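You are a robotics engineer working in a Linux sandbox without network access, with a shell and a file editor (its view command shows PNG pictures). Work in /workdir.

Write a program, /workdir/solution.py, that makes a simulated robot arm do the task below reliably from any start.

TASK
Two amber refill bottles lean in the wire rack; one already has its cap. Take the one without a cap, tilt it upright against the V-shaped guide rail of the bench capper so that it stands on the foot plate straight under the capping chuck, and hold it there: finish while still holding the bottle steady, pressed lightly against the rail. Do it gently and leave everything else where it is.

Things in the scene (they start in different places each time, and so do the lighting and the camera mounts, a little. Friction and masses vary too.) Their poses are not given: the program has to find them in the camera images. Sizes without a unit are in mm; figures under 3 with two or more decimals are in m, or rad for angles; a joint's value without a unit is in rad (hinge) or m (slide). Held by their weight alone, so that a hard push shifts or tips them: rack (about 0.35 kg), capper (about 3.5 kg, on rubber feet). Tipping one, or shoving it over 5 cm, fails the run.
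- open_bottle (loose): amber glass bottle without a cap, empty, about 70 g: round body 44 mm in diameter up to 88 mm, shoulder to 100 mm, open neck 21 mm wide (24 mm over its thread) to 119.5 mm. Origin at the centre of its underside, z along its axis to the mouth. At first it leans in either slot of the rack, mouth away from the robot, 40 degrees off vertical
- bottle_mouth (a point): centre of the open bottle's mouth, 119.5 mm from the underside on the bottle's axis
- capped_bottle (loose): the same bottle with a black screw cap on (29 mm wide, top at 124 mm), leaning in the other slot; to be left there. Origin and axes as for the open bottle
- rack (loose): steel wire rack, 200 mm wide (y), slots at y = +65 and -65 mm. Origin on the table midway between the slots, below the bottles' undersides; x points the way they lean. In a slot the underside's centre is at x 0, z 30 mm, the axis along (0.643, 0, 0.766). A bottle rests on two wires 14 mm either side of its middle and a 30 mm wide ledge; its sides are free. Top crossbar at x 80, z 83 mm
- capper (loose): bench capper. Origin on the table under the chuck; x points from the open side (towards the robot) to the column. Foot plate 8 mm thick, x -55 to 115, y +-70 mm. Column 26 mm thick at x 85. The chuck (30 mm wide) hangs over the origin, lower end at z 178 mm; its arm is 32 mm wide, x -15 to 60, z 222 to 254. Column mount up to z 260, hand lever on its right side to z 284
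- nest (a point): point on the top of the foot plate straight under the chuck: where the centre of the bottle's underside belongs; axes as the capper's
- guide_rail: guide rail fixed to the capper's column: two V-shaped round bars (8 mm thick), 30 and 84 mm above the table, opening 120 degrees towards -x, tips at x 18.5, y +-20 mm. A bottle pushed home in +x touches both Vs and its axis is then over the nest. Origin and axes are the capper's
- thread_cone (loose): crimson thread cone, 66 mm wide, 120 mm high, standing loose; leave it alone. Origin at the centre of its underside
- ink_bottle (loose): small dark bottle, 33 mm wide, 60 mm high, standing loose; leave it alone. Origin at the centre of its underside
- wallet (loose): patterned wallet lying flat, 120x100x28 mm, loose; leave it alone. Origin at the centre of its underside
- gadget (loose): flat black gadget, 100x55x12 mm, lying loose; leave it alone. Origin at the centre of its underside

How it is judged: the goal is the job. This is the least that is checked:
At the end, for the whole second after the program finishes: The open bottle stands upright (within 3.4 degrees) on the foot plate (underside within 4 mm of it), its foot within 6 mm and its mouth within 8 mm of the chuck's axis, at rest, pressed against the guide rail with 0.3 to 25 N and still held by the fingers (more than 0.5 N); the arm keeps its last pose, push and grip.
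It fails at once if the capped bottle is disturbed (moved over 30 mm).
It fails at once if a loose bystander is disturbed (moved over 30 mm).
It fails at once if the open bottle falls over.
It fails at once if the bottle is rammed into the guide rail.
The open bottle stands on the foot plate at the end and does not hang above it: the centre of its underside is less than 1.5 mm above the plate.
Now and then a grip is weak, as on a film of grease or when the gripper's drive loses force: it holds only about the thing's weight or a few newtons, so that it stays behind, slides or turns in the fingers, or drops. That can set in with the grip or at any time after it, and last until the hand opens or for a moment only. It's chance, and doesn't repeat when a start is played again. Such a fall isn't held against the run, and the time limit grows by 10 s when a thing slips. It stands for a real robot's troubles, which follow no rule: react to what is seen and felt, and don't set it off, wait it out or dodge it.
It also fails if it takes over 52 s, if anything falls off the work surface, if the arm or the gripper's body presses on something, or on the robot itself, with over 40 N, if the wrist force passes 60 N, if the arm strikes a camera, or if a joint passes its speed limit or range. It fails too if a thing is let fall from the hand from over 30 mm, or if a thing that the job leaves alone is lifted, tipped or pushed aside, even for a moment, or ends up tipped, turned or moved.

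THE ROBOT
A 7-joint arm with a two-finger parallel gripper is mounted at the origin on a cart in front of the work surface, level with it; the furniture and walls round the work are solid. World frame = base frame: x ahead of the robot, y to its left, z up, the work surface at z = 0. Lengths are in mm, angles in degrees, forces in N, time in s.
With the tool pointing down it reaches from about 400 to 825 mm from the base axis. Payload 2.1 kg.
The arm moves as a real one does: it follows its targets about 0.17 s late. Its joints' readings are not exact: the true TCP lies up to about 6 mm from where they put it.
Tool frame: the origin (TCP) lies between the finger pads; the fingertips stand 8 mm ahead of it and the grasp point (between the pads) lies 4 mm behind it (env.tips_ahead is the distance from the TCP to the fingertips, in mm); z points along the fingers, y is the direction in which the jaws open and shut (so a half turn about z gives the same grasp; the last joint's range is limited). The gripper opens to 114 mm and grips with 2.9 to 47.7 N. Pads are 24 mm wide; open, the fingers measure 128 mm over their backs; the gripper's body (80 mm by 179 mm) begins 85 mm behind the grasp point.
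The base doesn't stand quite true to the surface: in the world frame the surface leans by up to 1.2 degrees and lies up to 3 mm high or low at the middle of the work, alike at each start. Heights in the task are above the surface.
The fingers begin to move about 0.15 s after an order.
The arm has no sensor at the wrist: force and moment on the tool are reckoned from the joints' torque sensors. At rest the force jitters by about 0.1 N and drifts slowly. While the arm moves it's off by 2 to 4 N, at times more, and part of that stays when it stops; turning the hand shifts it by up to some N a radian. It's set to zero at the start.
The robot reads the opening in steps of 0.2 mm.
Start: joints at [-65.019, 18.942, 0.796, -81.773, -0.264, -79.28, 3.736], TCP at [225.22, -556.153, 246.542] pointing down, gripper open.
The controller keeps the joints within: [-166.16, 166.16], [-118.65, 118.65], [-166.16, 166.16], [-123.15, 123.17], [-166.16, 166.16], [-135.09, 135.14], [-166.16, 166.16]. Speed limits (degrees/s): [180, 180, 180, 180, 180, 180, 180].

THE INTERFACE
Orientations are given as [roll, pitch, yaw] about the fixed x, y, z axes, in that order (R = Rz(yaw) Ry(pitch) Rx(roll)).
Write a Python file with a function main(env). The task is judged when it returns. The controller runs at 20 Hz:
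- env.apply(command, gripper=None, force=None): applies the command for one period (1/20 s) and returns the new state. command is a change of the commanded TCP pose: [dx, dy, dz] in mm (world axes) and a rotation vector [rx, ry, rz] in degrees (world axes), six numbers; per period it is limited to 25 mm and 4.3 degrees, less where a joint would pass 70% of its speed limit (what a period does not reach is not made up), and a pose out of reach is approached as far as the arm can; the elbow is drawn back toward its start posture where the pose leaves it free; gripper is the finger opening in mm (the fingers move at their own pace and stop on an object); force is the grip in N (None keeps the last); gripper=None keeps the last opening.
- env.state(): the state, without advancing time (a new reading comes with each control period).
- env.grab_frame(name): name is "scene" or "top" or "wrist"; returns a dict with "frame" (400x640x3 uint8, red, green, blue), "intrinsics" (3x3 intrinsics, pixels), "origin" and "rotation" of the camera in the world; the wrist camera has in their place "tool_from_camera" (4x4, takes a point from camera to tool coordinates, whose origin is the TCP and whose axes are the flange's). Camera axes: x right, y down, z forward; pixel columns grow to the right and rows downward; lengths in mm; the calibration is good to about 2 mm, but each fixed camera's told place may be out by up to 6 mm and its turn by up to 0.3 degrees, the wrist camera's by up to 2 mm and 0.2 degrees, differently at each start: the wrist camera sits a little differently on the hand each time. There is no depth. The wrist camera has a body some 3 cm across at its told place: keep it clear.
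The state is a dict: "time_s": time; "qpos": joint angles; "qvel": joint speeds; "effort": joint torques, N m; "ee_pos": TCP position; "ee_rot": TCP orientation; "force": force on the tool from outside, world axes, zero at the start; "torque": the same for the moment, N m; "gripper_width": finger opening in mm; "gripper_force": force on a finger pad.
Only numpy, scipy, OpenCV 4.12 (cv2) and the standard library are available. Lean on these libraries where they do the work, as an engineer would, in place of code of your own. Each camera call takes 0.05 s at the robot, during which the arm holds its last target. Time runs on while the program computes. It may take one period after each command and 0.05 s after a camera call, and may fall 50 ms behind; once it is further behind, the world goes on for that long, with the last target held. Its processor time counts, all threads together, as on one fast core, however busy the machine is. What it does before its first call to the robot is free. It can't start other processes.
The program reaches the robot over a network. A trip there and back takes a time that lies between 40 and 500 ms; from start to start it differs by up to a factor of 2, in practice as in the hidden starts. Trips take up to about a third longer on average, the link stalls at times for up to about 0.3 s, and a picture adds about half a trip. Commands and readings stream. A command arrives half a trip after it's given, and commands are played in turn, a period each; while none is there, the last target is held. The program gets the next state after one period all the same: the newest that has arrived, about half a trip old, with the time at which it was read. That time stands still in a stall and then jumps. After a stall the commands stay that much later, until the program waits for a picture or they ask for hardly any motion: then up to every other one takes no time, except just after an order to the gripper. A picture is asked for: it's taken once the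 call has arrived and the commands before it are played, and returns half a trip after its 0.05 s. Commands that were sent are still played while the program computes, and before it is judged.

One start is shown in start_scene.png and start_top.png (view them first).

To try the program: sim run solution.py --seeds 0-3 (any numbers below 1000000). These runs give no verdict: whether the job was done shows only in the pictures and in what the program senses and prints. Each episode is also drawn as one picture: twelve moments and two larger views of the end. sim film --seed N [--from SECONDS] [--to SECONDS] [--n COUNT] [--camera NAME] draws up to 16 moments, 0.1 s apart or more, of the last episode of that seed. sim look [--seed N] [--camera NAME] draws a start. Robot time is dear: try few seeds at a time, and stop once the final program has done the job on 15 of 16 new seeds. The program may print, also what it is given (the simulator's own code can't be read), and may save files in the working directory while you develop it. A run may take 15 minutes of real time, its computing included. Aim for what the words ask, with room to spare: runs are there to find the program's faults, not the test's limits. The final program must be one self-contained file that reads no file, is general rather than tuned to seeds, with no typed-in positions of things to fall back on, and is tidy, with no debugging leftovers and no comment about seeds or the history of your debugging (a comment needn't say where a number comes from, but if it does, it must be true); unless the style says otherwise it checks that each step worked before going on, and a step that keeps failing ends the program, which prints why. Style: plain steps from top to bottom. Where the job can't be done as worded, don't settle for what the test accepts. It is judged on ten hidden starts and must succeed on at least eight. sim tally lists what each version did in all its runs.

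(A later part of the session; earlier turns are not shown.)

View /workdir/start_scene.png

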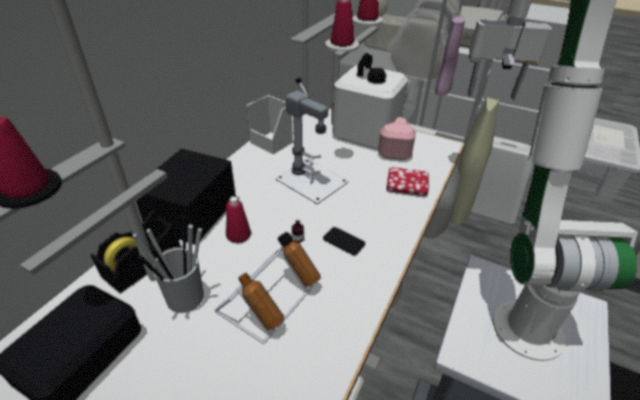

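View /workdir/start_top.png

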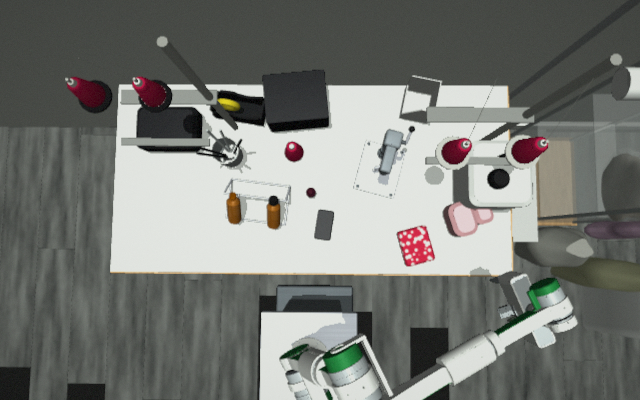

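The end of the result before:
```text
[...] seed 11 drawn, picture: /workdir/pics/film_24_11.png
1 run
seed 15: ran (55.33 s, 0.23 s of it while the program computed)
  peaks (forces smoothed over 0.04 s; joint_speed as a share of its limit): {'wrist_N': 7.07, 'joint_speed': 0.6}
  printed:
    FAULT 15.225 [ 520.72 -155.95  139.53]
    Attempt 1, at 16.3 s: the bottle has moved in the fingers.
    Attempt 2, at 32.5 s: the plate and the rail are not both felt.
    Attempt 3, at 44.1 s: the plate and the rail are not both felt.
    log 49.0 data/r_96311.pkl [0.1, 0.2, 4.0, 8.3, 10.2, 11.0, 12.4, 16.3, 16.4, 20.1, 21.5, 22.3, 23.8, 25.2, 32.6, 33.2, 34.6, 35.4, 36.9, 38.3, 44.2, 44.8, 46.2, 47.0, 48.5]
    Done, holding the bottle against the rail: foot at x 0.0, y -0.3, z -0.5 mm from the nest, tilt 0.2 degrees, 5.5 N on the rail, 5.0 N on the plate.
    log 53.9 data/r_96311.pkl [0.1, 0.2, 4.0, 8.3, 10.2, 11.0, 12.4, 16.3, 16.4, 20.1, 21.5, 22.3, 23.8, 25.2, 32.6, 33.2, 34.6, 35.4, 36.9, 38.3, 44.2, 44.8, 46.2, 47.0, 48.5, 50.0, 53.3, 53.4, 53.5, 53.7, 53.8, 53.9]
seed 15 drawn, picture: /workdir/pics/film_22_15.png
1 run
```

```bash
cd /workdir; python3 -m dev.trace data/r_96311.pkl 25.1 33.3 4|cut -c1-120;echo;  python3 -m dev.trace data/r_96311.pkl 38.2 45 4|cut -c1-120; python3 - <<'E'
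from dev.u import *
import solution as S
V=lambda f:S.View(f[2],S.pose_from_rpy(f[3]['ee_pos'],f[3]['ee_rot']))
log,fr=pickle.load(open('data/r_96311.pkl','rb'));c=S.measure_capper(V(fr[2]),S.find_capper(V(fr[0])),8,np.array([1,1,3]),3);print(c)
for i,f in enumerate(fr):
    if i>6 and f[3]['gripper_force']>1:
        v=V(f);b=S.measure_bottle(v,[S.NEST_HOLD.moved(v.hand)],15,15);c2=S.measure_capper(v,c,2,.3,2);c=c if c2 is None else c2;h=b.seen_from(v.hand)
        print(i,round(f[3]['time_s'],1),round(f[3]['gripper_force'],1),h.at(45.5).round(1),round(S.pitch_of(h),1),b.seen_from(c),c2 is None)
E
```

View /workdir/pics/film_23_14.png

```text
25.12 [0. 0. 0.] [0. 0. 0.] F [-3.2 -0.3 -1.3] w 43.9 18.0  
25.45 [0. 0. 0.] [ 0.1  0.1 -0. ] F [-3.  -0.3 -1.3] w 43.9 18.0  
25.65 [ 0.2  0.  -0.2] [ 0.1  0.1 -0.1] F [-3.1 -0.3 -1.4] w 43.9 18.0  
25.85 [ 0.6  0.  -0.5] [ 0.3  0.2 -0.3] F [-3.3 -0.2 -1.4] w 43.7 18.0  
26.05 [ 0.8  0.  -0.9] [ 0.6  0.1 -0.6] F [-3.3  0.2 -1.2] w 43.7 18.0  
26.25 [ 1.1  0.  -1.2] [ 0.9  0.1 -0.9] F [-3.3  0.3 -1.4] w 43.7 18.0  
26.45 [ 1.4  0.  -1.5] [ 1.2  0.1 -1.2] F [-3.6  0.3 -1.4] w 43.7 18.0  
26.65 [ 1.7  0.1 -1.8] [ 1.5  0.1 -1.5] F [-3.7 -0.1 -1.2] w 43.7 18.0  
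26.85 [ 2.   0.1 -2.1] [ 1.8  0.1 -1.8] F [-2.7  0.1 -1. ] w 43.7 18.0  
27.05 [ 2.3  0.1 -2.4] [ 2.1  0.1 -2.1] F [-2.9 -0.1 -1. ] w 43.7 18.0  
27.25 [ 2.7  0.1 -2.6] [ 2.4  0.2 -2.4] F [-3.3 -0.2 -0.8] w 43.7 18.0  
27.45 [ 3.   0.1 -2.9] [ 2.7  0.1 -2.7] F [-3.4  0.1 -0.5] w 43.7 18.0  
27.65 [ 3.3  0.1 -3.1] [ 2.9  0.  -3. ] F [-3.7  0.5 -0.5] w 43.7 18.0  
27.85 [ 3.5  0.1 -3.4] [ 3.2 -0.1 -3.2] F [-4.2  0.4 -0.6] w 43.7 18.0  
28.05 [ 3.7  0.1 -3.5] [ 3.4 -0.2 -3.2] F [-4.8 -0.1  1. ] w 43.7 18.0  
28.25 [ 3.9  0.1 -3.7] [ 3.9 -0.3 -3.2] F [-4.5 -0.4  0.5] w 43.7 18.0  
28.45 [ 4.1  0.1 -3.8] [ 4.5  0.6 -3.3] F [-4.4 -1.   0.9] w 43.5 18.0  
28.65 [ 4.3  0.1 -3.8] [ 4.6  0.5 -3.4] F [-4.8 -0.8  1.9] w 43.5 18.0  
28.85 [ 4.5  0.1 -3.8] [ 4.7  0.4 -3.6] F [-4.8 -0.6  1.7] w 43.5 18.0  
29.05 [ 4.7  0.1 -3.9] [ 4.7  0.3 -3.8] F [-4.7 -1.   1.4] w 43.5 18.0  
29.25 [ 4.9  0.1 -3.9] [ 4.8  0.3 -3.9] F [-5.  -0.9  1.2] w 43.5 18.0  
29.45 [ 5.   0.2 -4. ] [ 4.9  0.2 -4. ] F [-5.2 -1.1  1.4] w 43.5 18.0  
29.65 [ 5.2  0.2 -4. ] [ 5.   0.2 -4.1] F [-5.3 -1.   1.2] w 43.5 18.0  
29.85 [ 5.3  0.2 -4.1] [ 5.   0.1 -4.2] F [-5.4 -1.2  1.3] w 43.5 18.0  
30.05 [ 5.5  0.2 -4.1] [ 5.2  0.1 -4.3] F [-5.5 -1.2  1.5] w 43.5 18.0  
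30.25 [ 5.6  0.2 -4.1] [ 5.3  0.1 -4.3] F [-5.6 -1.   1.3] w 43.5 18.0  
30.45 [ 5.7  0.2 -4.1] [ 5.5  0.2 -4.3] F [-5.7 -0.9  0.9] w 43.5 18.0  
30.65 [ 5.9  0.2 -4.3] [ 5.6  0.2 -4.3] F [-5.8 -1.2  0.9] w 43.5 18.0  
30.85 [ 6.   0.2 -4.4] [ 5.9  0.2 -4.4] F [-5.7 -1.   0.9] w 43.5 18.0  
31.05 [ 6.1  0.2 -4.5] [ 6.1  0.2 -4.4] F [-5.8 -1.   1.2] w 43.5 18.0  
31.25 [ 6.2  0.2 -4.6] [ 6.3  0.2 -4.4] F [-5.9 -0.8  1.3] w 43.5 18.0  
31.45 [ 6.4  0.2 -4.6] [ 6.5  0.2 -4.5] F [-5.4 -0.7  1.4] w 43.5 18.0  
31.65 [ 6.5  0.2 -4.6] [ 6.6  0.2 -4.6] F [-5.4 -0.9  1.4] w 43.5 18.0  
31.85 [ 6.6  0.2 -4.6] [ 6.6  0.2 -4.6] F [-5.7 -0.8  2. ] w 43.5 18.0  
32.05 [ 6.8  0.2 -4.6] [ 6.7  0.2 -4.6] F [-5.5 -0.9  1.6] w 43.5 18.0  
32.25 [ 6.9  0.2 -4.6] [ 6.8  0.3 -4.7] F [-5.2 -0.6  1.5] w 43.5 18.0  
32.45 [ 7.   0.2 -4.6] [ 6.9  0.2 -4.7] F [-5.4 -0.7  1.3] w 43.5 18.0  
32.63 [ 7.   0.2 -4.6] [ 7.   0.3 -4.7] F [-5.6 -0.7  1.3] w 43.5 18.0  {'gripper': 74.0, 'force': 18.0}
32.78 [ 7.   0.2 -4.6] [ 7.   0.3 -4.8] F [-5.4 -0.6  1.2] w 43.5 18.0  
32.98 [ 7.   0.2 -4.6] [ 7.6  1.4 -4.7] F [-4.   0.   0.1] w 63.4 0.0  

38.46 [0. 0. 0.] [ 0.  0. -0.] F [-3.2 -2.  -0.1] w 43.5 18.0  
38.66 [ 0.2  0.  -0.2] [ 0.  0. -0.] F [-3.2 -1.8 -0.1] w 43.5 18.0  
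38.86 [ 0.5  0.  -0.5] [ 0.2  0.1 -0.2] F [-3.4 -1.6 -0.3] w 43.5 18.0  
39.06 [ 0.8  0.  -0.8] [ 0.5  0.1 -0.5] F [-2.7 -1.6 -0.4] w 43.5 18.0  
39.26 [ 1.1  0.  -1.1] [ 0.8  0.1 -0.8] F [-2.7 -1.   0. ] w 43.5 18.0  
39.46 [ 1.4  0.  -1.4] [ 1.1  0.1 -1.1] F [-3.6 -1.2 -0. ] w 43.5 18.0  
39.66 [ 1.7  0.1 -1.7] [ 1.4  0.1 -1.4] F [-3.3 -0.9 -0.2] w 43.5 18.0  
39.86 [ 2.   0.1 -2. ] [ 1.7  0.1 -1.7] F [-3.4 -0.9 -0. ] w 43.5 18.0  
40.06 [ 2.3  0.1 -2.3] [ 2.   0.1 -2.1] F [-3.4 -0.9  0. ] w 43.5 18.0  
40.26 [ 2.6  0.1 -2.6] [ 2.3  0.1 -2.4] F [-3.1 -1.  -0.2] w 43.5 18.0  
40.46 [ 2.9  0.1 -2.9] [ 2.6  0.1 -2.7] F [-3.6 -1.2 -0.3] w 43.5 18.0  
40.66 [ 3.2  0.1 -3.3] [ 2.9  0.1 -3. ] F [-3.6 -1.3 -0.2] w 43.5 18.0  
40.86 [ 3.5  0.1 -3.6] [ 3.2  0.1 -3.3] F [-3.2 -1.5  0. ] w 43.5 18.0  
41.06 [ 3.8  0.1 -3.9] [ 3.4 -0.  -3.7] F [-3.1 -1.6 -0.5] w 43.5 18.0  
41.26 [ 4.2  0.1 -4.2] [ 3.7 -0.  -3.9] F [-3.5 -1.1  0. ] w 43.5 18.0  
41.46 [ 4.4  0.1 -4.4] [ 4.1 -0.1 -4. ] F [-4.6 -1.1  1.4] w 43.5 18.0  
41.66 [ 4.6  0.1 -4.6] [ 4.6 -0.  -4.1] F [-4.4 -1.   1.6] w 43.5 18.0  
41.86 [ 4.8  0.1 -4.7] [ 4.9 -0.  -4.3] F [-4.2 -0.9  1.8] w 43.5 18.0  
42.06 [ 5.1  0.2 -4.8] [ 5.   0.  -4.5] F [-4.4 -0.9  1.5] w 43.5 18.0  
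42.26 [ 5.3  0.2 -4.9] [ 5.2  0.  -4.7] F [-4.5 -1.1  1.7] w 43.5 18.0  
42.46 [ 5.5  0.2 -5.1] [ 5.3  0.1 -4.9] F [-4.4 -0.9  1.7] w 43.5 18.0  
42.66 [ 5.7  0.2 -5.2] [ 5.4  0.1 -5.1] F [-4.6 -0.5  1.9] w 43.5 18.0  
42.86 [ 5.9  0.2 -5.3] [ 5.6  0.1 -5.3] F [-4.8 -0.7  1.9] w 43.5 18.0  
43.06 [ 6.1  0.2 -5.4] [ 5.8  0.1 -5.4] F [-4.7 -0.5  1.8] w 43.5 18.0  
43.26 [ 6.3  0.2 -5.6] [ 6.   0.1 -5.6] F [-4.8 -0.8  1.7] w 43.5 18.0  
43.46 [ 6.5  0.2 -5.7] [ 6.2  0.1 -5.7] F [-5.  -1.2  2.1] w 43.5 18.0  
43.66 [ 6.6  0.2 -5.8] [ 6.4  0.2 -5.8] F [-5.  -0.7  1.8] w 43.5 18.0  
43.86 [ 6.8  0.2 -6. ] [ 6.6  0.2 -5.9] F [-5.  -1.1  1.7] w 43.5 18.0  
44.06 [ 7.   0.2 -6.1] [ 6.8  0.2 -6. ] F [-4.7 -0.9  1. ] w 43.5 18.0  
44.29 [ 7.   0.2 -6.1] [ 7.1  0.2 -6.1] F [-5.  -0.9  1.1] w 43.5 18.0  {'gripper': 74.0, 'force': 18.0}
44.39 [ 7.   0.2 -6.1] [ 7.1  0.2 -6.1] F [-4.9 -0.8  1.1] w 43.5 18.0  
44.59 [ 7.   0.2 -6.1] [ 7.6  1.9 -6.4] F [-3.1 -0.6 -0.1] w 57.9 0.0  
44.92 [ 6.8  0.3 -6. ] [ 7.5  1.3 -6.4] F [-2.5 -0.4 -0.8] w 74.1 0.0  
[[   1.      -0.03    -0.002  607.564]
 [   0.03     1.       0.005 -199.784]
 [   0.002   -0.005    1.       4.398]
 [   0.       0.       0.       1.   ]]
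7 16.3 18.0 [-14.4  -1.6  14.8] 50.0 Bottle(foot=array([-82.744,  -1.18 ,  70.077]), axis=array([ 0.001, -0.002,  1.   ])) False
8 16.4 18.0 [-14.3  -1.6  14.6] 50.0 Bottle(foot=array([-82.857,  -1.157,  70.596]), axis=array([0.001, 0.001, 1.   ])) False
11 22.3 18.0 [ 1.8 -1.6 -2.8] 50.2 Bottle(foot=array([-34.602,   2.636,   7.82 ]), axis=array([ 0.008, -0.001,  1.   ])) False
12 23.8 18.0 [ 1.7 -1.6 -2.8] 50.1 Bottle(foot=array([-23.058,  -0.552,  26.874]), axis=array([0.004, 0.001, 1.   ])) False
13 25.2 18.0 [ 1.7 -1.6 -2.8] 50.2 Bottle(foot=array([-3.083, -0.042, 11.257]), axis=array([-0.   ,  0.002,  1.   ])) False
14 32.6 18.0 [-0.5 -1.4 -5.5] 49.6 Bottle(foot=array([-0.347, -0.03 ,  7.246]), axis=array([ 0.011, -0.003,  1.   ])) False
17 35.4 18.0 [-0.3 -1.5 -2.2] 49.9 Bottle(foot=array([-1.255,  1.538,  7.398]), axis=array([ 0.011, -0.006,  1.   ])) False
18 36.9 18.0 [-0.3 -1.4 -2.1] 49.9 Bottle(foot=array([-21.892,  -0.045,  27.914]), axis=array([0.002, 0.   , 1.   ])) False
19 38.3 18.0 [-0.4 -1.5 -2.1] 49.9 Bottle(foot=array([-3.42 ,  0.009, 11.443]), axis=array([0.001, 0.   , 1.   ])) False
20 44.2 18.0 [-1.7 -1.4 -5.9] 49.3 Bottle(foot=array([-0.379, -0.112,  7.304]), axis=array([0.011, 0.   , 1.   ])) False
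23 47.0 18.0 [-0.3 -1.5 -2. ] 50.0 Bottle(foot=array([-1.179,  1.378,  7.34 ]), axis=array([ 0.011, -0.003,  1.   ])) False
24 48.5 18.0 [-0.3 -1.5 -1.9] 49.9 Bottle(foot=array([-21.623,  -0.205,  27.687]), axis=array([ 0.002, -0.001,  1.   ])) False
25 50.0 18.0 [-0.4 -1.5 -2. ] 50.0 Bottle(foot=array([-3.386, -0.149, 11.474]), axis=array([0.   , 0.001, 1.   ])) False
26 53.3 18.0 [-0.3 -1.4 -2.1] 49.7 Bottle(foot=array([-0.037, -0.326,  7.506]), axis=array([ 0.005, -0.002,  1.   ])) False
27 53.4 18.0 [-0.3 -1.5 -2.1] 49.7 Bottle(foot=array([ 0.33 , -0.239,  7.122]), axis=array([ 0.005, -0.002,  1.   ])) False
28 53.5 18.0 [-0.3 -1.5 -2.2] 49.7 Bottle(foot=array([ 0.202, -0.273,  7.35 ]), axis=array([ 0.005, -0.002,  1.   ])) False
29 53.7 18.0 [-0.4 -1.4 -1.9] 49.7 Bottle(foot=array([ 0.096, -0.223,  7.266]), axis=array([ 0.005, -0.002,  1.   ])) False
30 53.8 18.0 [-0.3 -1.4 -2. ] 49.7 Bottle(foot=array([ 0.126, -0.311,  7.3  ]), axis=array([ 0.005, -0.001,  1.   ])) False
31 53.9 18.0 [-0.3 -1.5 -2.1] 49.7 Bottle(foot=array([-0.008, -0.298,  7.622]), axis=array([ 0.004, -0.002,  1.   ])) False
```

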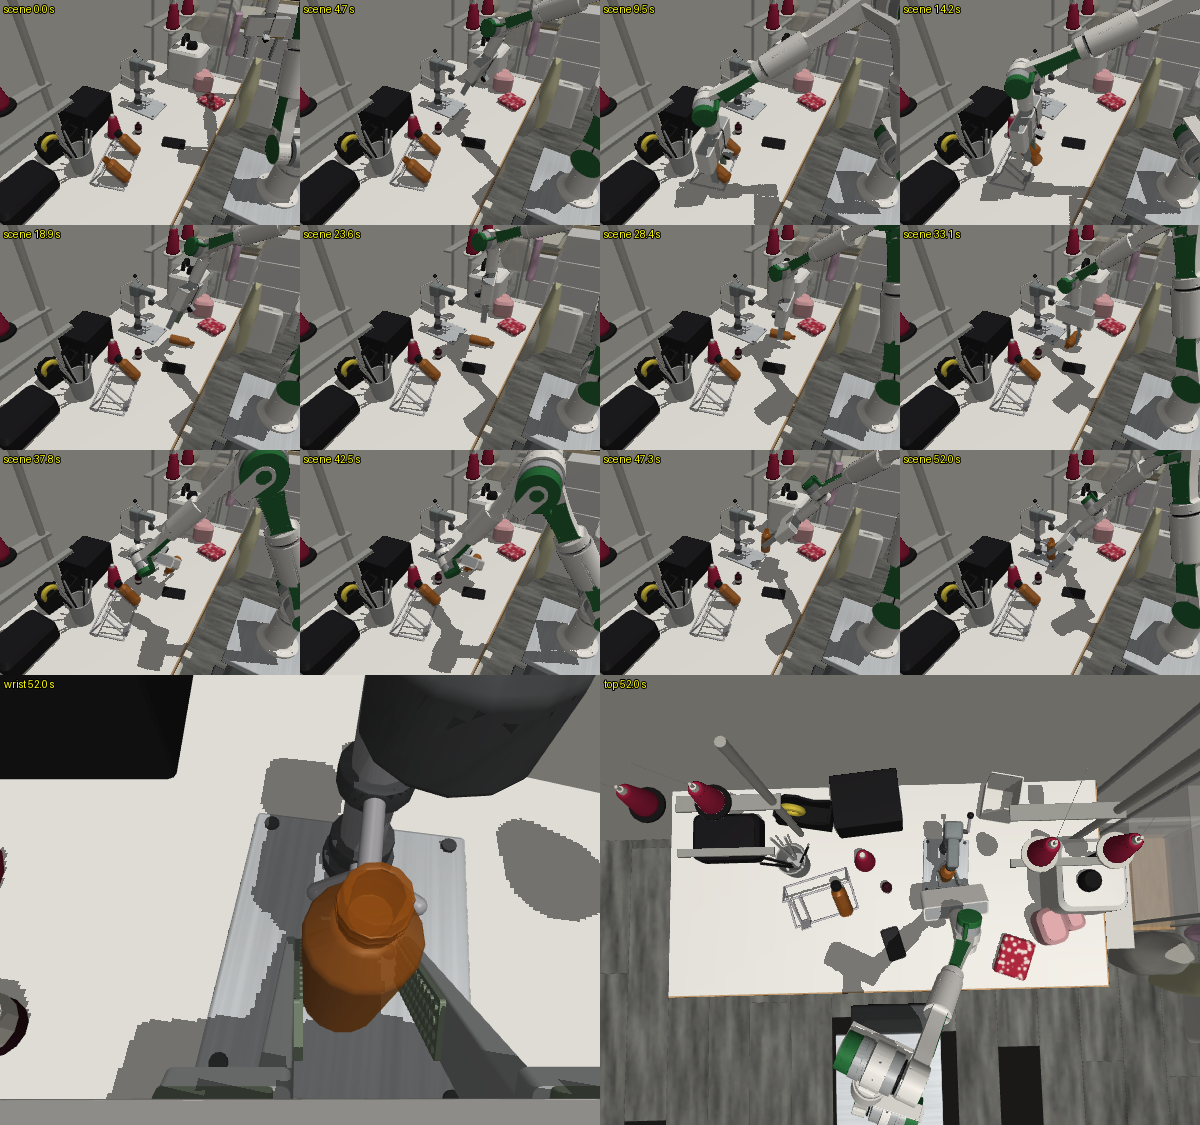

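```bash
cd /workdir; python3 - <<'E'
from dev.ed import Ed
s=open('solution.py').read()
def cut(a,b): return s[s.index(a):s.index(b)]
with Ed() as rep:
    rep(cut("def see_held(","def check_grip(robot"),'''def see_held(robot, expected):
    """A wrist picture, and from it the bottle in the tool frame; None for that if the fingers are empty."""
    for _ in range(3):
        view = robot.look("wrist")
        if robot.state["gripper_width"] < EMPTY_WIDTH:
            return view, None
        guesses = [Bottle(expected.at(-slide), expected.axis).moved(view.hand) for slide in (0, 25, 50)]
        bottle = measure_bottle(view, guesses, 15.0, 15.0)
        if bottle is not None:
            held = bottle.seen_from(view.hand)
            nearest_to_pads = held.at(np.clip(-held.foot @ held.axis, 0, MOUTH))
            if np.linalg.norm(nearest_to_pads) < 30:
                return view, held
    if robot.state["gripper_force"] > 0.1:
        raise Failure("the bottle in the fingers cannot be made out")
    return view, None


''')
    rep('''    robot.move(plan_hand(world.held, world.upright(-22, 0, 20)))
    check_grip_and_capper(robot, world)
    for _ in range(3):
''','''    if not world.held.moved(robot.hand).is_near(world.upright(0, 0, 0), 8, 3):
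        robot.move(plan_hand(world.held, world.upright(-22, 0, 20)))
        check_grip_and_capper(robot, world)
    for _ in range(3):
''')
    rep("every command, even an empty one, moves the elbow and alters a push.","any command, even an empty one, may move the elbow and alter a push.")
E
cat solution.py; python3 -c "import cv2;print(cv2.imread('pics/part_3_7.png').shape)"; awk 'length>120' solution.py
```

```text
"""Take the open bottle from the rack and hold it upright against the capper's guide rail.

The steps are listed in main(), at the end. The fixed cameras give a first idea of where things
are; the wrist camera measures the bottle by its outline and the capper by the four screws in its
foot plate; the last millimetres are done by force. Lengths are in mm, angles in degrees, forces
in N. Poses are 4x4 matrices in the world frame unless a name or comment says otherwise.
"""
from dataclasses import dataclass
from itertools import combinations, permutations, product
from typing import NamedTuple

import cv2
import numpy as np
from scipy.optimize import least_squares
from scipy.signal import convolve
from scipy.spatial.transform import Rotation, Slerp

PERIOD = 0.05
X, Y, Z = np.eye(3)

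# The arm: each joint's offset from the one before, its axis, and the range that plans may use.
JOINT_OFFSETS = [213.64 * Z, 66.44 * Y, 475.03 * Z, -67.32 * Y, 451.52 * Z, -36.06 * Y, 332.17 * Z]
JOINT_AXES = [Z, Y, Z, -Y, Z, -Y, Z]
JOINT_LOW = [-160, -110, -160, -120.5, -160, -131, -161]
JOINT_HIGH = [160, 110, 160, -20, 160, -15, 161]

# The bottle as it looks, in convex parts of (height, radius): body, neck and thread.
BOTTLE_PARTS = [[(0, 20.6), (2, 21.6), (88, 21.6)], [(88, 10.3), (119.5, 10.3)], [(106, 11.4), (113, 11.4)],
                [(88, 21.6), (100, 10.3)]]
BOTTLE_WIDTH = 44.0
BOTTLE_MIDDLE = 52.0
MOUTH = 119.5

# The rack and the capper, each in its own frame. Boxes are (low corner, high corner).
RACK_LEAN = 40.0
RACK_SLOT_HEIGHT = 30.0
RACK_SLOT_GAP = 130.0
RACK_BOXES = [((60, -105, 0), (130, 105, 90))]
CAPPER_BOXES = [((-22, -24, 170), (110, 24, 265)), ((60, -55, 215), (135, 28, 290)),
                ((35, -28, 0), (105, 28, 265)), ((-57, -72, 0), (117, 72, 10))]
PLATE_TOP = 8.0
SCREWS = np.array([[-45, 58, 9], [-45, -58, 9], [105, 58, 9], [105, -58, 9]], float)
SCREW_RADIUS = 4.5
LEVER_KNOB = (119, -39, 275)

# The hand in the tool frame: open fingers, body, camera and wrist.
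HAND_BOXES = [((-12, 37, -89), (12, 45, 8)), ((-12, -45, -89), (12, -37, 8)), ((-40, -90, -170), (40, 90, -89)),
              ((58, -39, -188), (92, -5, -153)), ((-45, -45, -280), (45, 45, -170)),
              ((-70, -70, -385), (70, 70, -280))]
# Furniture overhangs the far side of the bench: above this height the hand keeps within this radius.
OVERHANG_HEIGHT, OVERHANG_RADIUS = 280.0, 670.0

OPENING = 74.0
EMPTY_WIDTH = 17.0
GRIP = 18.0
SPEED = 280.0
TURN_SPEEDS = np.array([52.0, 52.0, 78.0])
STANDOFF = 50.0
TRAVEL_HEIGHT = 200.0
PLATE_PUSH = 2.5
RAIL_PUSH = 4.0
ATTEMPTS = 5


class Failure(Exception):
    """The job cannot go on."""


class BadGrip(Exception):
    """The bottle has to be let go and taken afresh."""


# ---------------------------------------------------------------- geometry

def unit(vector):
    return vector / np.linalg.norm(vector)


def turn(axis, degrees):
    return cv2.Rodrigues(np.radians(degrees) * np.asarray(axis, float))[0]


def bearing(vector):
    return np.degrees(np.arctan2(vector[1], vector[0]))


def angle_between(a, b):
    return np.degrees(np.arctan2(np.linalg.norm(np.cross(a, b)), a @ b))


def across(axis):
    """Two unit vectors at right angles to the axis and to each other."""
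    side = unit(np.cross(axis, X if abs(axis[2]) > 0.95 else Z))
    return np.array([side, np.cross(side, axis)])


def pose(position, rotation):
    result = np.eye(4)
    result[:3, :3], result[:3, 3] = rotation, position
    return result


def pose_from_rpy(position, rpy):
    return pose(position, Rotation.from_euler("xyz", rpy, degrees=True).as_matrix())


def shifted(frame, offset):
    return pose(frame[:3, 3] + offset, frame[:3, :3])


def transform(frame, points):
    return np.asarray(points, float) @ frame[:3, :3].T + frame[:3, 3]


def difference(start, end):
    """The shift and the rotation vector, in world axes, that lead from one pose to another."""
    rotation = Rotation.from_matrix(end[:3, :3] @ start[:3, :3].T)
    return end[:3, 3] - start[:3, 3], rotation.as_rotvec(degrees=True)


class Bottle(NamedTuple):
    """A bottle's pose: the centre of its underside and the direction to its mouth."""
    foot: np.ndarray
    axis: np.ndarray

    def at(self, height):
        return self.foot + height * self.axis

    def moved(self, frame):
        return Bottle(transform(frame, self.foot), frame[:3, :3] @ self.axis)

    def seen_from(self, frame):
        return self.moved(np.linalg.inv(frame))

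    def is_near(self, other, mm, degrees):
        gap = np.linalg.norm(self.at(BOTTLE_MIDDLE) - other.at(BOTTLE_MIDDLE))
        return gap < mm and angle_between(self.axis, other.axis) < degrees


# ---------------------------------------------------------------- the arm

def forward(joints):
    frame = np.eye(4)
    for offset, axis, angle in zip(JOINT_OFFSETS, JOINT_AXES, joints):
        frame = frame @ pose(offset, turn(axis, angle))
    return frame @ pose(np.zeros(3), turn(Z, 180))


def joints_for(hand):
    """The joint angles, elbow up, that give this hand pose, whatever their range."""
    def joints(arm):
        forearm = turn(Z, arm[0]) @ turn(Y, arm[1] - arm[2])
        wrist = Rotation.from_matrix(forearm.T @ hand[:3, :3] @ turn(Z, 180)).as_euler("ZYZ", degrees=True)
        return np.r_[arm[0], arm[1], 0, arm[2], wrist * [1, -1, 1]]

    start = [bearing(transform(hand, -JOINT_OFFSETS[-1])), 20, -100]
    fit = least_squares(lambda arm: forward(joints(arm))[:3, 3] - hand[:3, 3], start, max_nfev=12, xtol=1e-4)
    return joints(fit.x)


def is_reachable(hand):
    joints = joints_for(hand)
    in_range = np.all((JOINT_LOW < joints) & (joints < JOINT_HIGH))
    return in_range and np.linalg.norm(forward(joints)[:3, 3] - hand[:3, 3]) < 1


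def sweep(start, goal):
    """Poses on the way from start to goal along which all joints turn evenly."""
    return [forward(joints) for joints in np.linspace(joints_for(start), joints_for(goal), 9)[1:-1]] + [goal]


class Robot:
    """Streams poses to the arm and keeps its newest state."""

    # Averaging a path over one period of the arm's ringing keeps it from being excited.
    SMOOTHING = np.convolve(np.ones(13) / 13, np.ones(5) / 5)

    def __init__(self, env):
        self.env = env
        self.state = env.state()
        self.target = self.hand

    @property
    def hand(self):
        return pose_from_rpy(self.state["ee_pos"], self.state["ee_rot"])

    def step_to(self, target, **gripper):
        self.state = self.env.apply(np.concatenate(difference(self.target, target)), **gripper)
        self.target = target

    def set_gripper(self, width):
        self.step_to(self.target, gripper=width, force=GRIP)

    def wait(self, seconds):
        states = []
        for _ in range(round(seconds / PERIOD)):
            self.step_to(self.target)
            states.append(self.state)
        return states

    def wait_for(self, condition, seconds):
        for _ in range(round(seconds / PERIOD)):
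            if condition(self.state):
                return True
            self.step_to(self.target)
        return False

    def mean_force(self, seconds):
        return np.mean([state["force"] for state in self.wait(seconds)], axis=0)

    def move(self, *goals):
        """Go through the poses with rounded corners and come to rest at the last."""
        poses = np.array([self.target, *goals])
        legs = [difference(start, end) for start, end in zip(poses, poses[1:])]
        durations = [max(np.linalg.norm(shift) / SPEED, np.linalg.norm(rotation / TURN_SPEEDS), 1e-3)
                     for shift, rotation in legs]
        times = np.r_[0, np.cumsum(durations)]
        ticks = np.linspace(0, times[-1], int(times[-1] / PERIOD) + 2)
        ticks = np.pad(ticks, len(self.SMOOTHING) - 1, mode="edge")[1:]
        positions = np.column_stack([np.interp(ticks, times, coordinate) for coordinate in poses[:, :3, 3].T])
        rotations = Slerp(times, Rotation.from_matrix(poses[:, :3, :3]))(ticks).as_matrix()
        positions = convolve(positions, self.SMOOTHING[:, None], "valid")
        rotations = Rotation.from_matrix(convolve(rotations, self.SMOOTHING[:, None, None], "valid"))
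        for position, rotation in zip(positions, rotations.as_matrix()):
            self.step_to(pose(position, rotation))
        self.settle()

    def settle(self):
        """Wait until the hand is still; the next move then starts from where it really is."""
        states = self.wait(0.4)
        for _ in range(25):
            recent = states[-5:]
            fresh = recent[-1]["time_s"] - recent[0]["time_s"] > 3 * PERIOD
            if fresh and np.ptp([state["ee_pos"] for state in recent], axis=0).max() < 0.6:
                break
            states += self.wait(PERIOD)
        self.target = self.hand

    def press(self, directions, pushes, zero, speed, travel=7.0):
        """Creep along each direction until it meets its push; False if that takes too much travel.

        The hand never backs up: the play in the joints would make it hunt."""
        directions, start = np.array(directions), self.target[:3, 3]
        while np.max(directions @ (self.target[:3, 3] - start)) < travel:
            shortfall = 1 + directions @ (self.state["force"] - zero) / pushes
            if np.all(shortfall <= 0):
                return True
            speeds = np.where(shortfall > 0, speed * np.clip(shortfall, 0.4, 1), 0)
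            read_at = self.state["time_s"]
            self.step_to(shifted(self.target, PERIOD * speeds @ directions))
            self.wait_for(lambda state: state["time_s"] > read_at, 1.0)
        return False

    def hold_still(self, seconds):
        """Pass time in camera calls: any command, even an empty one, may move the elbow and alter a push."""
        until = self.state["time_s"] + seconds
        while self.state["time_s"] < until:
            self.env.grab_frame("wrist")
            self.state = self.env.state()

    def look(self, camera):
        picture = self.env.grab_frame(camera)
        self.state = self.env.state()
        return View(picture, self.hand)


# ---------------------------------------------------------------- seeing

class View:
    """A picture, scaled so that the white bench is 1, with its camera's geometry."""

    def __init__(self, picture, hand):
        self.hand = hand
        self.intrinsics = np.asarray(picture["intrinsics"], float)
        if "tool_from_camera" in picture:
            self.camera = hand @ picture["tool_from_camera"]
        else:
            self.camera = pose_from_rpy(picture["origin"], picture["rotation"])
        image = picture["frame"].astype(np.float32)
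        sample = image[::8, ::8].reshape(-1, 3)
        whiteness = sample.min(axis=1)
        self.image = image / np.median(sample[whiteness >= np.percentile(whiteness, 85)], axis=0)
        self.grey = cv2.cvtColor(self.image, cv2.COLOR_RGB2GRAY)

    def project(self, points):
        rays = (points - self.camera[:3, 3]) @ self.camera[:3, :3] @ self.intrinsics.T
        return rays[..., :2] / np.maximum(rays[..., 2:], 1.0)

    def pixels_per_mm(self, point):
        return self.intrinsics[0, 0] / max((point - self.camera[:3, 3]) @ self.camera[:3, 2], 50.0)

    def at_height(self, pixel, height):
        ray = self.camera[:3, :3] @ np.linalg.solve(self.intrinsics, [*pixel, 1.0])
        return self.camera[:3, 3] + ray * (height - self.camera[2, 3]) / ray[2]

    def sample(self, image, points):
        pixels = self.project(np.atleast_2d(points)).astype(np.float32)
        return cv2.remap(image, pixels[None], None, cv2.INTER_LINEAR)[0]


def stoutness(outline):
    return cv2.contourArea(outline) / (cv2.arcLength(outline, True) + 1)


def amber_outlines(view, saturation=0.28):
    """The outlines of amber things, stoutest first, drawn where their colour has faded to half."""
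    red, green, blue = cv2.split(cv2.GaussianBlur(view.image, (0, 0), 0.7))
    warmth = red - blue
    hue_fits = (green - blue > 0.17 * warmth) & (green - blue < 0.68 * warmth)
    core = (hue_fits & (warmth > saturation * red) & (warmth > 0.04)).astype(np.uint8)
    core = cv2.morphologyEx(core, cv2.MORPH_OPEN, np.ones((3, 3), np.uint8))
    level = cv2.dilate(warmth * core, np.ones((5, 5), np.uint8))
    mask = (hue_fits & (level > 0) & (warmth > 0.5 * level)).astype(np.uint8)
    outlines, _ = cv2.findContours(mask, cv2.RETR_EXTERNAL, cv2.CHAIN_APPROX_NONE)
    return sorted((outline for outline in outlines if stoutness(outline) > 2.4), key=stoutness, reverse=True)


def centre_of(outline):
    moments = cv2.moments(outline)
    return np.array([moments["m10"], moments["m01"]]) / moments["m00"]


def depth_inside(view, outline, point):
    """How many pixels inside the outline the point is seen; negative if outside."""
    return cv2.pointPolygonTest(outline, tuple(map(float, view.project(point))), True)


def silhouette(view, bottle):
    """The bottle's parts in the picture, as convex polygons."""
    angles = np.linspace(0, 2 * np.pi, 32, endpoint=False)
    ring = np.column_stack([np.cos(angles), np.sin(angles)]) @ across(bottle.axis)
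    parts = [view.project(np.vstack([bottle.at(height) + radius * ring for height, radius in part]))
             for part in BOTTLE_PARTS]
    return [part[cv2.convexHull(part.astype(np.float32), returnPoints=False)[:, 0]] for part in parts]


def distance_outside(pixels, polygons):
    distances = []
    for polygon in polygons:
        edges = np.roll(polygon, -1, axis=0) - polygon
        normals = edges[:, ::-1] * [1, -1] / (np.linalg.norm(edges, axis=1)[:, None] + 1e-9)
        distances.append((pixels @ normals.T - (polygon * normals).sum(axis=1)).max(axis=1))
    return np.min(distances, axis=0)


def fit_bottle(view, outline, guess, spread_mm, spread_degrees):
    """The pose near the guess that best explains the outline, and the share of the outline it explains."""
    pixels = outline[::max(1, len(outline) // 150), 0].astype(float)
    tilts = across(guess.axis)

    def bottle(change):
        axis = unit(guess.axis + np.radians(change[3:]) @ tilts)
        return Bottle(guess.at(BOTTLE_MIDDLE) + change[:3] - BOTTLE_MIDDLE * axis, axis)

    def misfit(change):
        # An outline runs through pixels that lie just inside the true edge.
        return distance_outside(pixels, silhouette(view, bottle(change))) + 0.75

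    def residuals(change, tolerance):
        error = misfit(change)
        capped = np.sign(error) * tolerance * np.sqrt(np.log1p((error / tolerance) ** 2))
        return np.r_[0.3 * capped, change[:3] / spread_mm, change[3:] / spread_degrees]

    change = np.full(5, 1.0)
    for tolerance in (10.0, 0.8):
        change = least_squares(residuals, change, args=(tolerance,), max_nfev=15, ftol=1e-3, xtol=1e-3).x
    return bottle(change), np.mean(np.abs(misfit(change)) < 1.5)


def measure_bottle(view, guesses, spread_mm, spread_degrees):
    """The open bottle's pose, fitted from the guesses; None if no fit is convincing.
< truncated lines 372-602 >
...OSS_HOLDS]:
        grasp = plan_free_hand(world, held, world.bottle)
        if grasp is not None:
            way = [*sweep(start, overhead(grasp)), backed_off(grasp)]
            if world.is_clear_way(way):
                return held, grasp, way
    raise Failure("the bottle lies where the hand cannot get at it")


def choose_lying_place(world):
    """The hand pose that lays the held bottle on free bench, turned so that the nest's hold can be had."""
    here = world.bottle.seen_from(world.capper).at(BOTTLE_MIDDLE)[:2]
    spots = sorted([here, *product((-130, -170), (-90, -45, 0, 45, 90))], key=lambda spot: np.linalg.norm(spot - here))
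    for spot, heading in product(spots, (-90, 90, -65, 65, -115, 115)):
        axis = turn(Z, heading) @ X
        bottle = Bottle(np.r_[spot, BOTTLE_WIDTH / 2 + 3] - BOTTLE_MIDDLE * axis, axis).moved(world.capper)
        if world.has_room_for(bottle) and plan_free_hand(world, NEST_HOLD, bottle) is not None:
            hand = plan_free_hand(world, world.held, bottle)
            if hand is not None:
                return hand
    raise Failure("there is no free place to turn the bottle round")


def pointing(position, heading, pitch):
    return pose(position, turn(Z, heading) @ turn(Y, pitch - 90) @ turn(X, 180))


# ---------------------------------------------------------------- the steps

def survey(robot):
    """Find the rack, the bottles, the capper and the clutter with the fixed cameras."""
    for _ in range(3):
        top = robot.look("top")
        in_rack, capper = find_rack(top), find_capper(top)
        if in_rack is not None and capper is not None:
            break
    else:
        raise Failure(f"the top camera does not show the {'capper' if capper is None else 'two bottles'}")
    rack, bottle, capped = in_rack
    clutter = []
    for view in (top, robot.look("scene")):
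        mask = ((view.image.min(axis=2) < 0.38) | (np.ptp(view.image, axis=2) > 0.22)).astype(np.uint8)
        for part in silhouette(view, bottle):
            cv2.fillConvexPoly(mask, part.astype(np.int32), 0)
        mask = cv2.morphologyEx(mask, cv2.MORPH_OPEN, np.ones((3, 3), np.uint8))
        clutter.append((view, cv2.dilate(mask, np.ones((3, 3), np.uint8))))
    return World(rack=rack, capper=capper, slot=bottle, capped=capped, clutter=clutter, bottle=bottle)


def inspect_capper(robot, world):
    """Measure the capper from close by, while the hand is empty and hides nothing."""
    for position in ((-95, -25, 160), (-100, 0, 180), (-95, -50, 150)):
        hand = pointing(transform(world.capper, position), bearing(world.capper[:3, 3]) + 12, 66)
        robot.move(*sweep(robot.target, hand))
        capper = measure_capper(robot.look("wrist"), world.capper, 8.0, np.array([1, 1, 3]), 3)
        if capper is not None:
            world.capper = capper
            robot.set_gripper(OPENING)
            return
    raise Failure("the screws of the capper's foot plate cannot be made out")


def withdraw(robot):
    goal = withdrawn(robot.target)
    if goal is not robot.target:
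        robot.move(goal)


def take_bottle(robot, world):
    """Centre the open fingers on the bottle and shut them."""
    held, grasp, way = choose_grasp(world, withdrawn(robot.target))
    distance, angle = np.linalg.norm(difference(robot.target, grasp), axis=1)
    if distance > 30 or angle > 12:
        withdraw(robot)
        robot.move(*way)
    for _ in range(4):
        view = robot.look("wrist")
        bottle = measure_bottle(view, [world.bottle], 10.0, 4.0)
        if bottle is None or not bottle.is_near(world.bottle, 30, 15):
            raise BadGrip("the bottle is not where it was expected")
        if world.is_in_slot():
            world.slot = bottle
        world.bottle = bottle
        grasp = hand_at(held, bottle, grasp[:3, 1])
        error = np.abs(bottle.seen_from(view.hand).at(BOTTLE_MIDDLE) - held.at(BOTTLE_MIDDLE))
        if np.all(error < [2.0, 1.5, 2.5]):
            break
        robot.move(grasp)
    if np.any(error > 3):
        raise BadGrip("the fingers do not centre on the bottle")

    robot.set_gripper(10)
    robot.wait_for(lambda state: state["gripper_force"] > 0.8 * GRIP, 1.3)
    robot.wait(0.2)
    world.held = bottle.seen_from(view.hand)
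    check_grip(robot, world, tolerance=6)


def see_held(robot, expected):
    """A wrist picture, and from it the bottle in the tool frame; None for that if the fingers are empty."""
    for _ in range(3):
        view = robot.look("wrist")
        if robot.state["gripper_width"] < EMPTY_WIDTH:
            return view, None
        guesses = [Bottle(expected.at(-slide), expected.axis).moved(view.hand) for slide in (0, 25, 50)]
        bottle = measure_bottle(view, guesses, 15.0, 15.0)
        if bottle is not None:
            held = bottle.seen_from(view.hand)
            nearest_to_pads = held.at(np.clip(-held.foot @ held.axis, 0, MOUTH))
            if np.linalg.norm(nearest_to_pads) < 30:
                return view, held
    if robot.state["gripper_force"] > 0.1:
        raise Failure("the bottle in the fingers cannot be made out")
    return view, None


def check_grip(robot, world, tolerance=2.5):
    """Check that the bottle is still gripped as it was, renew its pose in the hand and return the view."""
    view, held = see_held(robot, world.held)
    if held is None:
        raise BadGrip("the fingers are empty")
    if abs(robot.state["gripper_width"] - BOTTLE_WIDTH) > 3:
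        raise BadGrip("the fingers are not on the bottle's body")
    if robot.state["gripper_force"] < 0.5 * GRIP:
        raise BadGrip("the gripper has lost force")
    if not held.is_near(world.held, tolerance, tolerance):
        raise BadGrip("the bottle has moved in the fingers")
    world.held = held
    return view


def check_grip_and_capper(robot, world):
    """Check the grip and renew the capper's pose from the same picture; return the bottle in the capper's frame."""
    view = check_grip(robot, world)
    capper = measure_capper(view, world.capper, 2.0, 0.3, 2)
    if capper is not None:
        world.capper = capper
    return world.held.moved(view.hand).seen_from(world.capper)


def lift_bottle(robot, world):
    """Raise the bottle a little and see that it comes along."""
    robot.move(shifted(robot.target, 12 * Z))
    check_grip(robot, world)


def carry_to_capper(robot, world):
    """Bring the bottle upright in front of the capper, passing on the near side of the rack."""
    goal = plan_hand(world.held, world.upright(-82, 0, 85))
    if world.is_in_slot():
        raised = shifted(robot.target, 65 * Z - 45 * world.rack[:3, 0])
        to_rack_end = -140 - transform(np.linalg.inv(world.rack), raised[:3, 3])[1]
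        past_rack = shifted(raised, to_rack_end * world.rack[:3, 1])
        way = [shifted(robot.target, 25 * Z), raised, past_rack, *sweep(past_rack, goal)]
    else:
        raised = overhead(robot.target)
        way = [backed_off(robot.target), raised, *sweep(raised, shifted(goal, 30 * Z)), goal]
        if not world.is_clear_way(way[2:-2]):
            raise Failure("there is no clear way from here to the capper")
    robot.move(*way)
    check_grip_and_capper(robot, world)


def bring_to_nest(robot, world):
    """Bring the bottle under the chuck, just short of the plate and the rail."""
    if not world.held.is_near(NEST_HOLD, 5, 4):
        raise BadGrip("held like this, the hand does not fit at the rail")
    if not world.held.moved(robot.hand).is_near(world.upright(0, 0, 0), 8, 3):
        robot.move(plan_hand(world.held, world.upright(-22, 0, 20)))
        check_grip_and_capper(robot, world)
    for _ in range(3):
        goal = world.upright(-3, 0, 3)
        robot.move(plan_hand(world.held, goal))
        bottle = check_grip_and_capper(robot, world).moved(world.capper)
        error = (bottle.foot - goal.foot) @ world.capper[:3, :3]
        if np.all(np.abs(error) < [1.8, 1.0, 1.8]) and angle_between(bottle.axis, goal.axis) < 1:
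            return
    if not bottle.is_near(goal, 2.5, 1.5):
        raise BadGrip("the bottle does not line up with the rail")


def seat_bottle(robot, world):
    """Ease the bottle onto the plate and into the rail, and check by eye and by force that it stays there."""
    directions = np.array([-world.capper[:3, 2], world.capper[:3, 0]])
    zero = robot.mean_force(0.25)
    for extra in (0, 1.5, 3):
        if not robot.press(directions, np.array([PLATE_PUSH, RAIL_PUSH]) + extra, zero, speed=1.6):
            raise BadGrip("the plate and the rail are not both felt")
        robot.hold_still(0.6)
        bottle = check_grip_and_capper(robot, world)
        on_plate, on_rail = directions @ (zero - robot.state["force"])
        x, y, height = bottle.foot - PLATE_TOP * Z
        tilt = angle_between(bottle.axis, Z)
        summary = (f"foot at x {x:.1f}, y {y:.1f}, z {height:.1f} mm from the nest, tilt {tilt:.1f} degrees, "
                   f"{on_rail:.1f} N on the rail, {on_plate:.1f} N on the plate")
        if -1.2 < x < 2.5 and abs(y) < 2.5 and height < 0.8 and tilt < 2 and 3 < on_rail < 15 and on_plate > 1.5:
            print(f"Done, holding the bottle against the rail: {summary}.")
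            return
    raise BadGrip(f"the bottle does not seat: {summary}")


def touch_down(robot, world):
    """Lower the bottle until it is felt to rest or, with a grip too weak for that, must be resting."""
    robot.press([-world.capper[:3, 2]], [PLATE_PUSH], robot.mean_force(0.25), speed=3.2)
    world.bottle = world.held.moved(robot.hand)


def turn_bottle_round(robot, world):
    """Lay the bottle down again so that it can be taken in a useful way."""
    hand = choose_lying_place(world)
    way = sweep(shifted(robot.target, 90 * Z), shifted(hand, 90 * Z))
    if not world.is_clear_way(way):
        raise Failure("there is no room to turn the bottle round")
    robot.move(shifted(robot.target, 90 * Z), *way, hand)
    touch_down(robot, world)


def put_down(robot, world):
    """Put the held bottle back if it has hardly left its place, and else stand it up at the capper."""
    bottle = world.held.moved(robot.hand)
    if bottle.is_near(world.bottle, 2, 3) or world.is_on_plate(bottle, mm=2.5, degrees=3):
        return
    if bottle.is_near(world.bottle, 16, 30) and not world.is_on_plate(world.bottle):
        robot.move(hand_at(world.held, world.bottle, robot.target[:3, 1]))
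        return
    x = np.clip(bottle.seen_from(world.capper).foot[0], -34, -3)
    if pitch_of(world.held) < LEAST_PITCH:
        raise Failure("the bottle has turned too far in the fingers to be stood up")
    if pitch_of(world.held) < MOST_PITCH:
        hand = plan_hand(world.held, world.upright(x, 0, 3), backing_off=True)
    else:
        spots = [world.upright(-130, y, 3 - PLATE_TOP) for y in (0, -60, 60)]
        hands = (plan_free_hand(world, world.held, spot) for spot in spots if world.has_room_for(spot))
        hand = next((hand for hand in hands if hand is not None), None)
        if hand is None:
            raise Failure("there is no free place to stand the bottle up")
    robot.move(*sweep(robot.target, shifted(hand, (robot.target[2, 3] - hand[2, 3]) / 2 * Z)), hand)
    touch_down(robot, world)


def spot_fallen_bottle(robot, world):
    """Roughly where a fixed camera sees amber that is not the capped bottle; None if neither does."""
    for camera in ("top", "scene"):
        view = robot.look(camera)
        outlines = [outline for outline in amber_outlines(view)
                    if depth_inside(view, outline, world.capped.at(BOTTLE_MIDDLE)) < -3]
        for outline in outlines:
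            spot = view.at_height(centre_of(outline), 30)
            if spot[0] > 0 and 300 < np.linalg.norm(spot) < 850:
                return spot
    return None


def find_fallen_bottle(robot, world):
    """Look down on the bottle from above and measure it once it has come to rest."""
    spot, last = world.capper[:3, 3], None
    for _ in range(6):
        if last is None:
            seen = spot_fallen_bottle(robot, world)
            spot = turn(Z, -25) @ spot if seen is None else seen
            radius = np.clip(np.linalg.norm(spot[:2]) - 30, 430, np.linalg.norm(world.capper[:2, 3]) - 140)
            position = turn(Z, bearing(spot)) @ [radius, 0, TRAVEL_HEIGHT]
            robot.move(*sweep(robot.target, pointing(position, bearing(spot), 90)))
        view = robot.look("wrist")
        outlines = [outline for outline in amber_outlines(view)
                    if depth_inside(view, outline, world.capped.at(BOTTLE_MIDDLE)) < 0]
        if not outlines:
            last = None
            continue
        centre = centre_of(outlines[0])
        if last is not None and np.linalg.norm(centre - last) < 2:
            guesses = [Bottle(view.at_height(centre, height) - BOTTLE_MIDDLE * axis, axis) for height, axis in
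                       [(22, turn(Z, heading) @ X) for heading in range(0, 360, 60)] + [(55, Z), (70, world.slot.axis)]]
            bottle = measure_bottle(view, guesses, 20.0, 30.0)
            if bottle is not None:
                # From above, a standing bottle's tilt cannot be told well.
                return Bottle(bottle.at(BOTTLE_MIDDLE) - BOTTLE_MIDDLE * Z, Z) if bottle.axis[2] > 0.93 else bottle
        last = centre
        robot.wait(0.3)
    raise Failure("the fallen bottle cannot be found at rest")


def let_go(robot, world):
    """Put the bottle down if it is still between the fingers, open them, and find out where it is."""
    if world.held is not None:
        _, world.held = see_held(robot, world.held)
    if world.held is not None:
        put_down(robot, world)
        world.bottle = world.held.moved(robot.hand)
    robot.set_gripper(OPENING)
    if not robot.wait_for(lambda state: state["gripper_width"] > OPENING - 5, 3.0):
        raise Failure("the gripper does not open")
    if world.held is None:
        withdraw(robot)
        world.bottle = find_fallen_bottle(robot, world)
    world.held = None


def main(env):
    robot = Robot(env)
    try:
        world = survey(robot)
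        inspect_capper(robot, world)
        for attempt in range(1, ATTEMPTS + 1):
            try:
                take_bottle(robot, world)
                if pitch_of(world.held) < LEAST_PITCH:
                    turn_bottle_round(robot, world)
                    let_go(robot, world)
                    continue
                if not world.is_on_plate(world.bottle):
                    lift_bottle(robot, world)
                    carry_to_capper(robot, world)
                bring_to_nest(robot, world)
                seat_bottle(robot, world)
                return
            except BadGrip as trouble:
                print(f"Attempt {attempt}, at {robot.state['time_s']:.1f} s: {trouble}.")
                let_go(robot, world)
        raise Failure(f"no grip was good in {ATTEMPTS} attempts")
    except Failure as reason:
        print(f"Stopped: {reason}.")
(900, 1200, 3)
```

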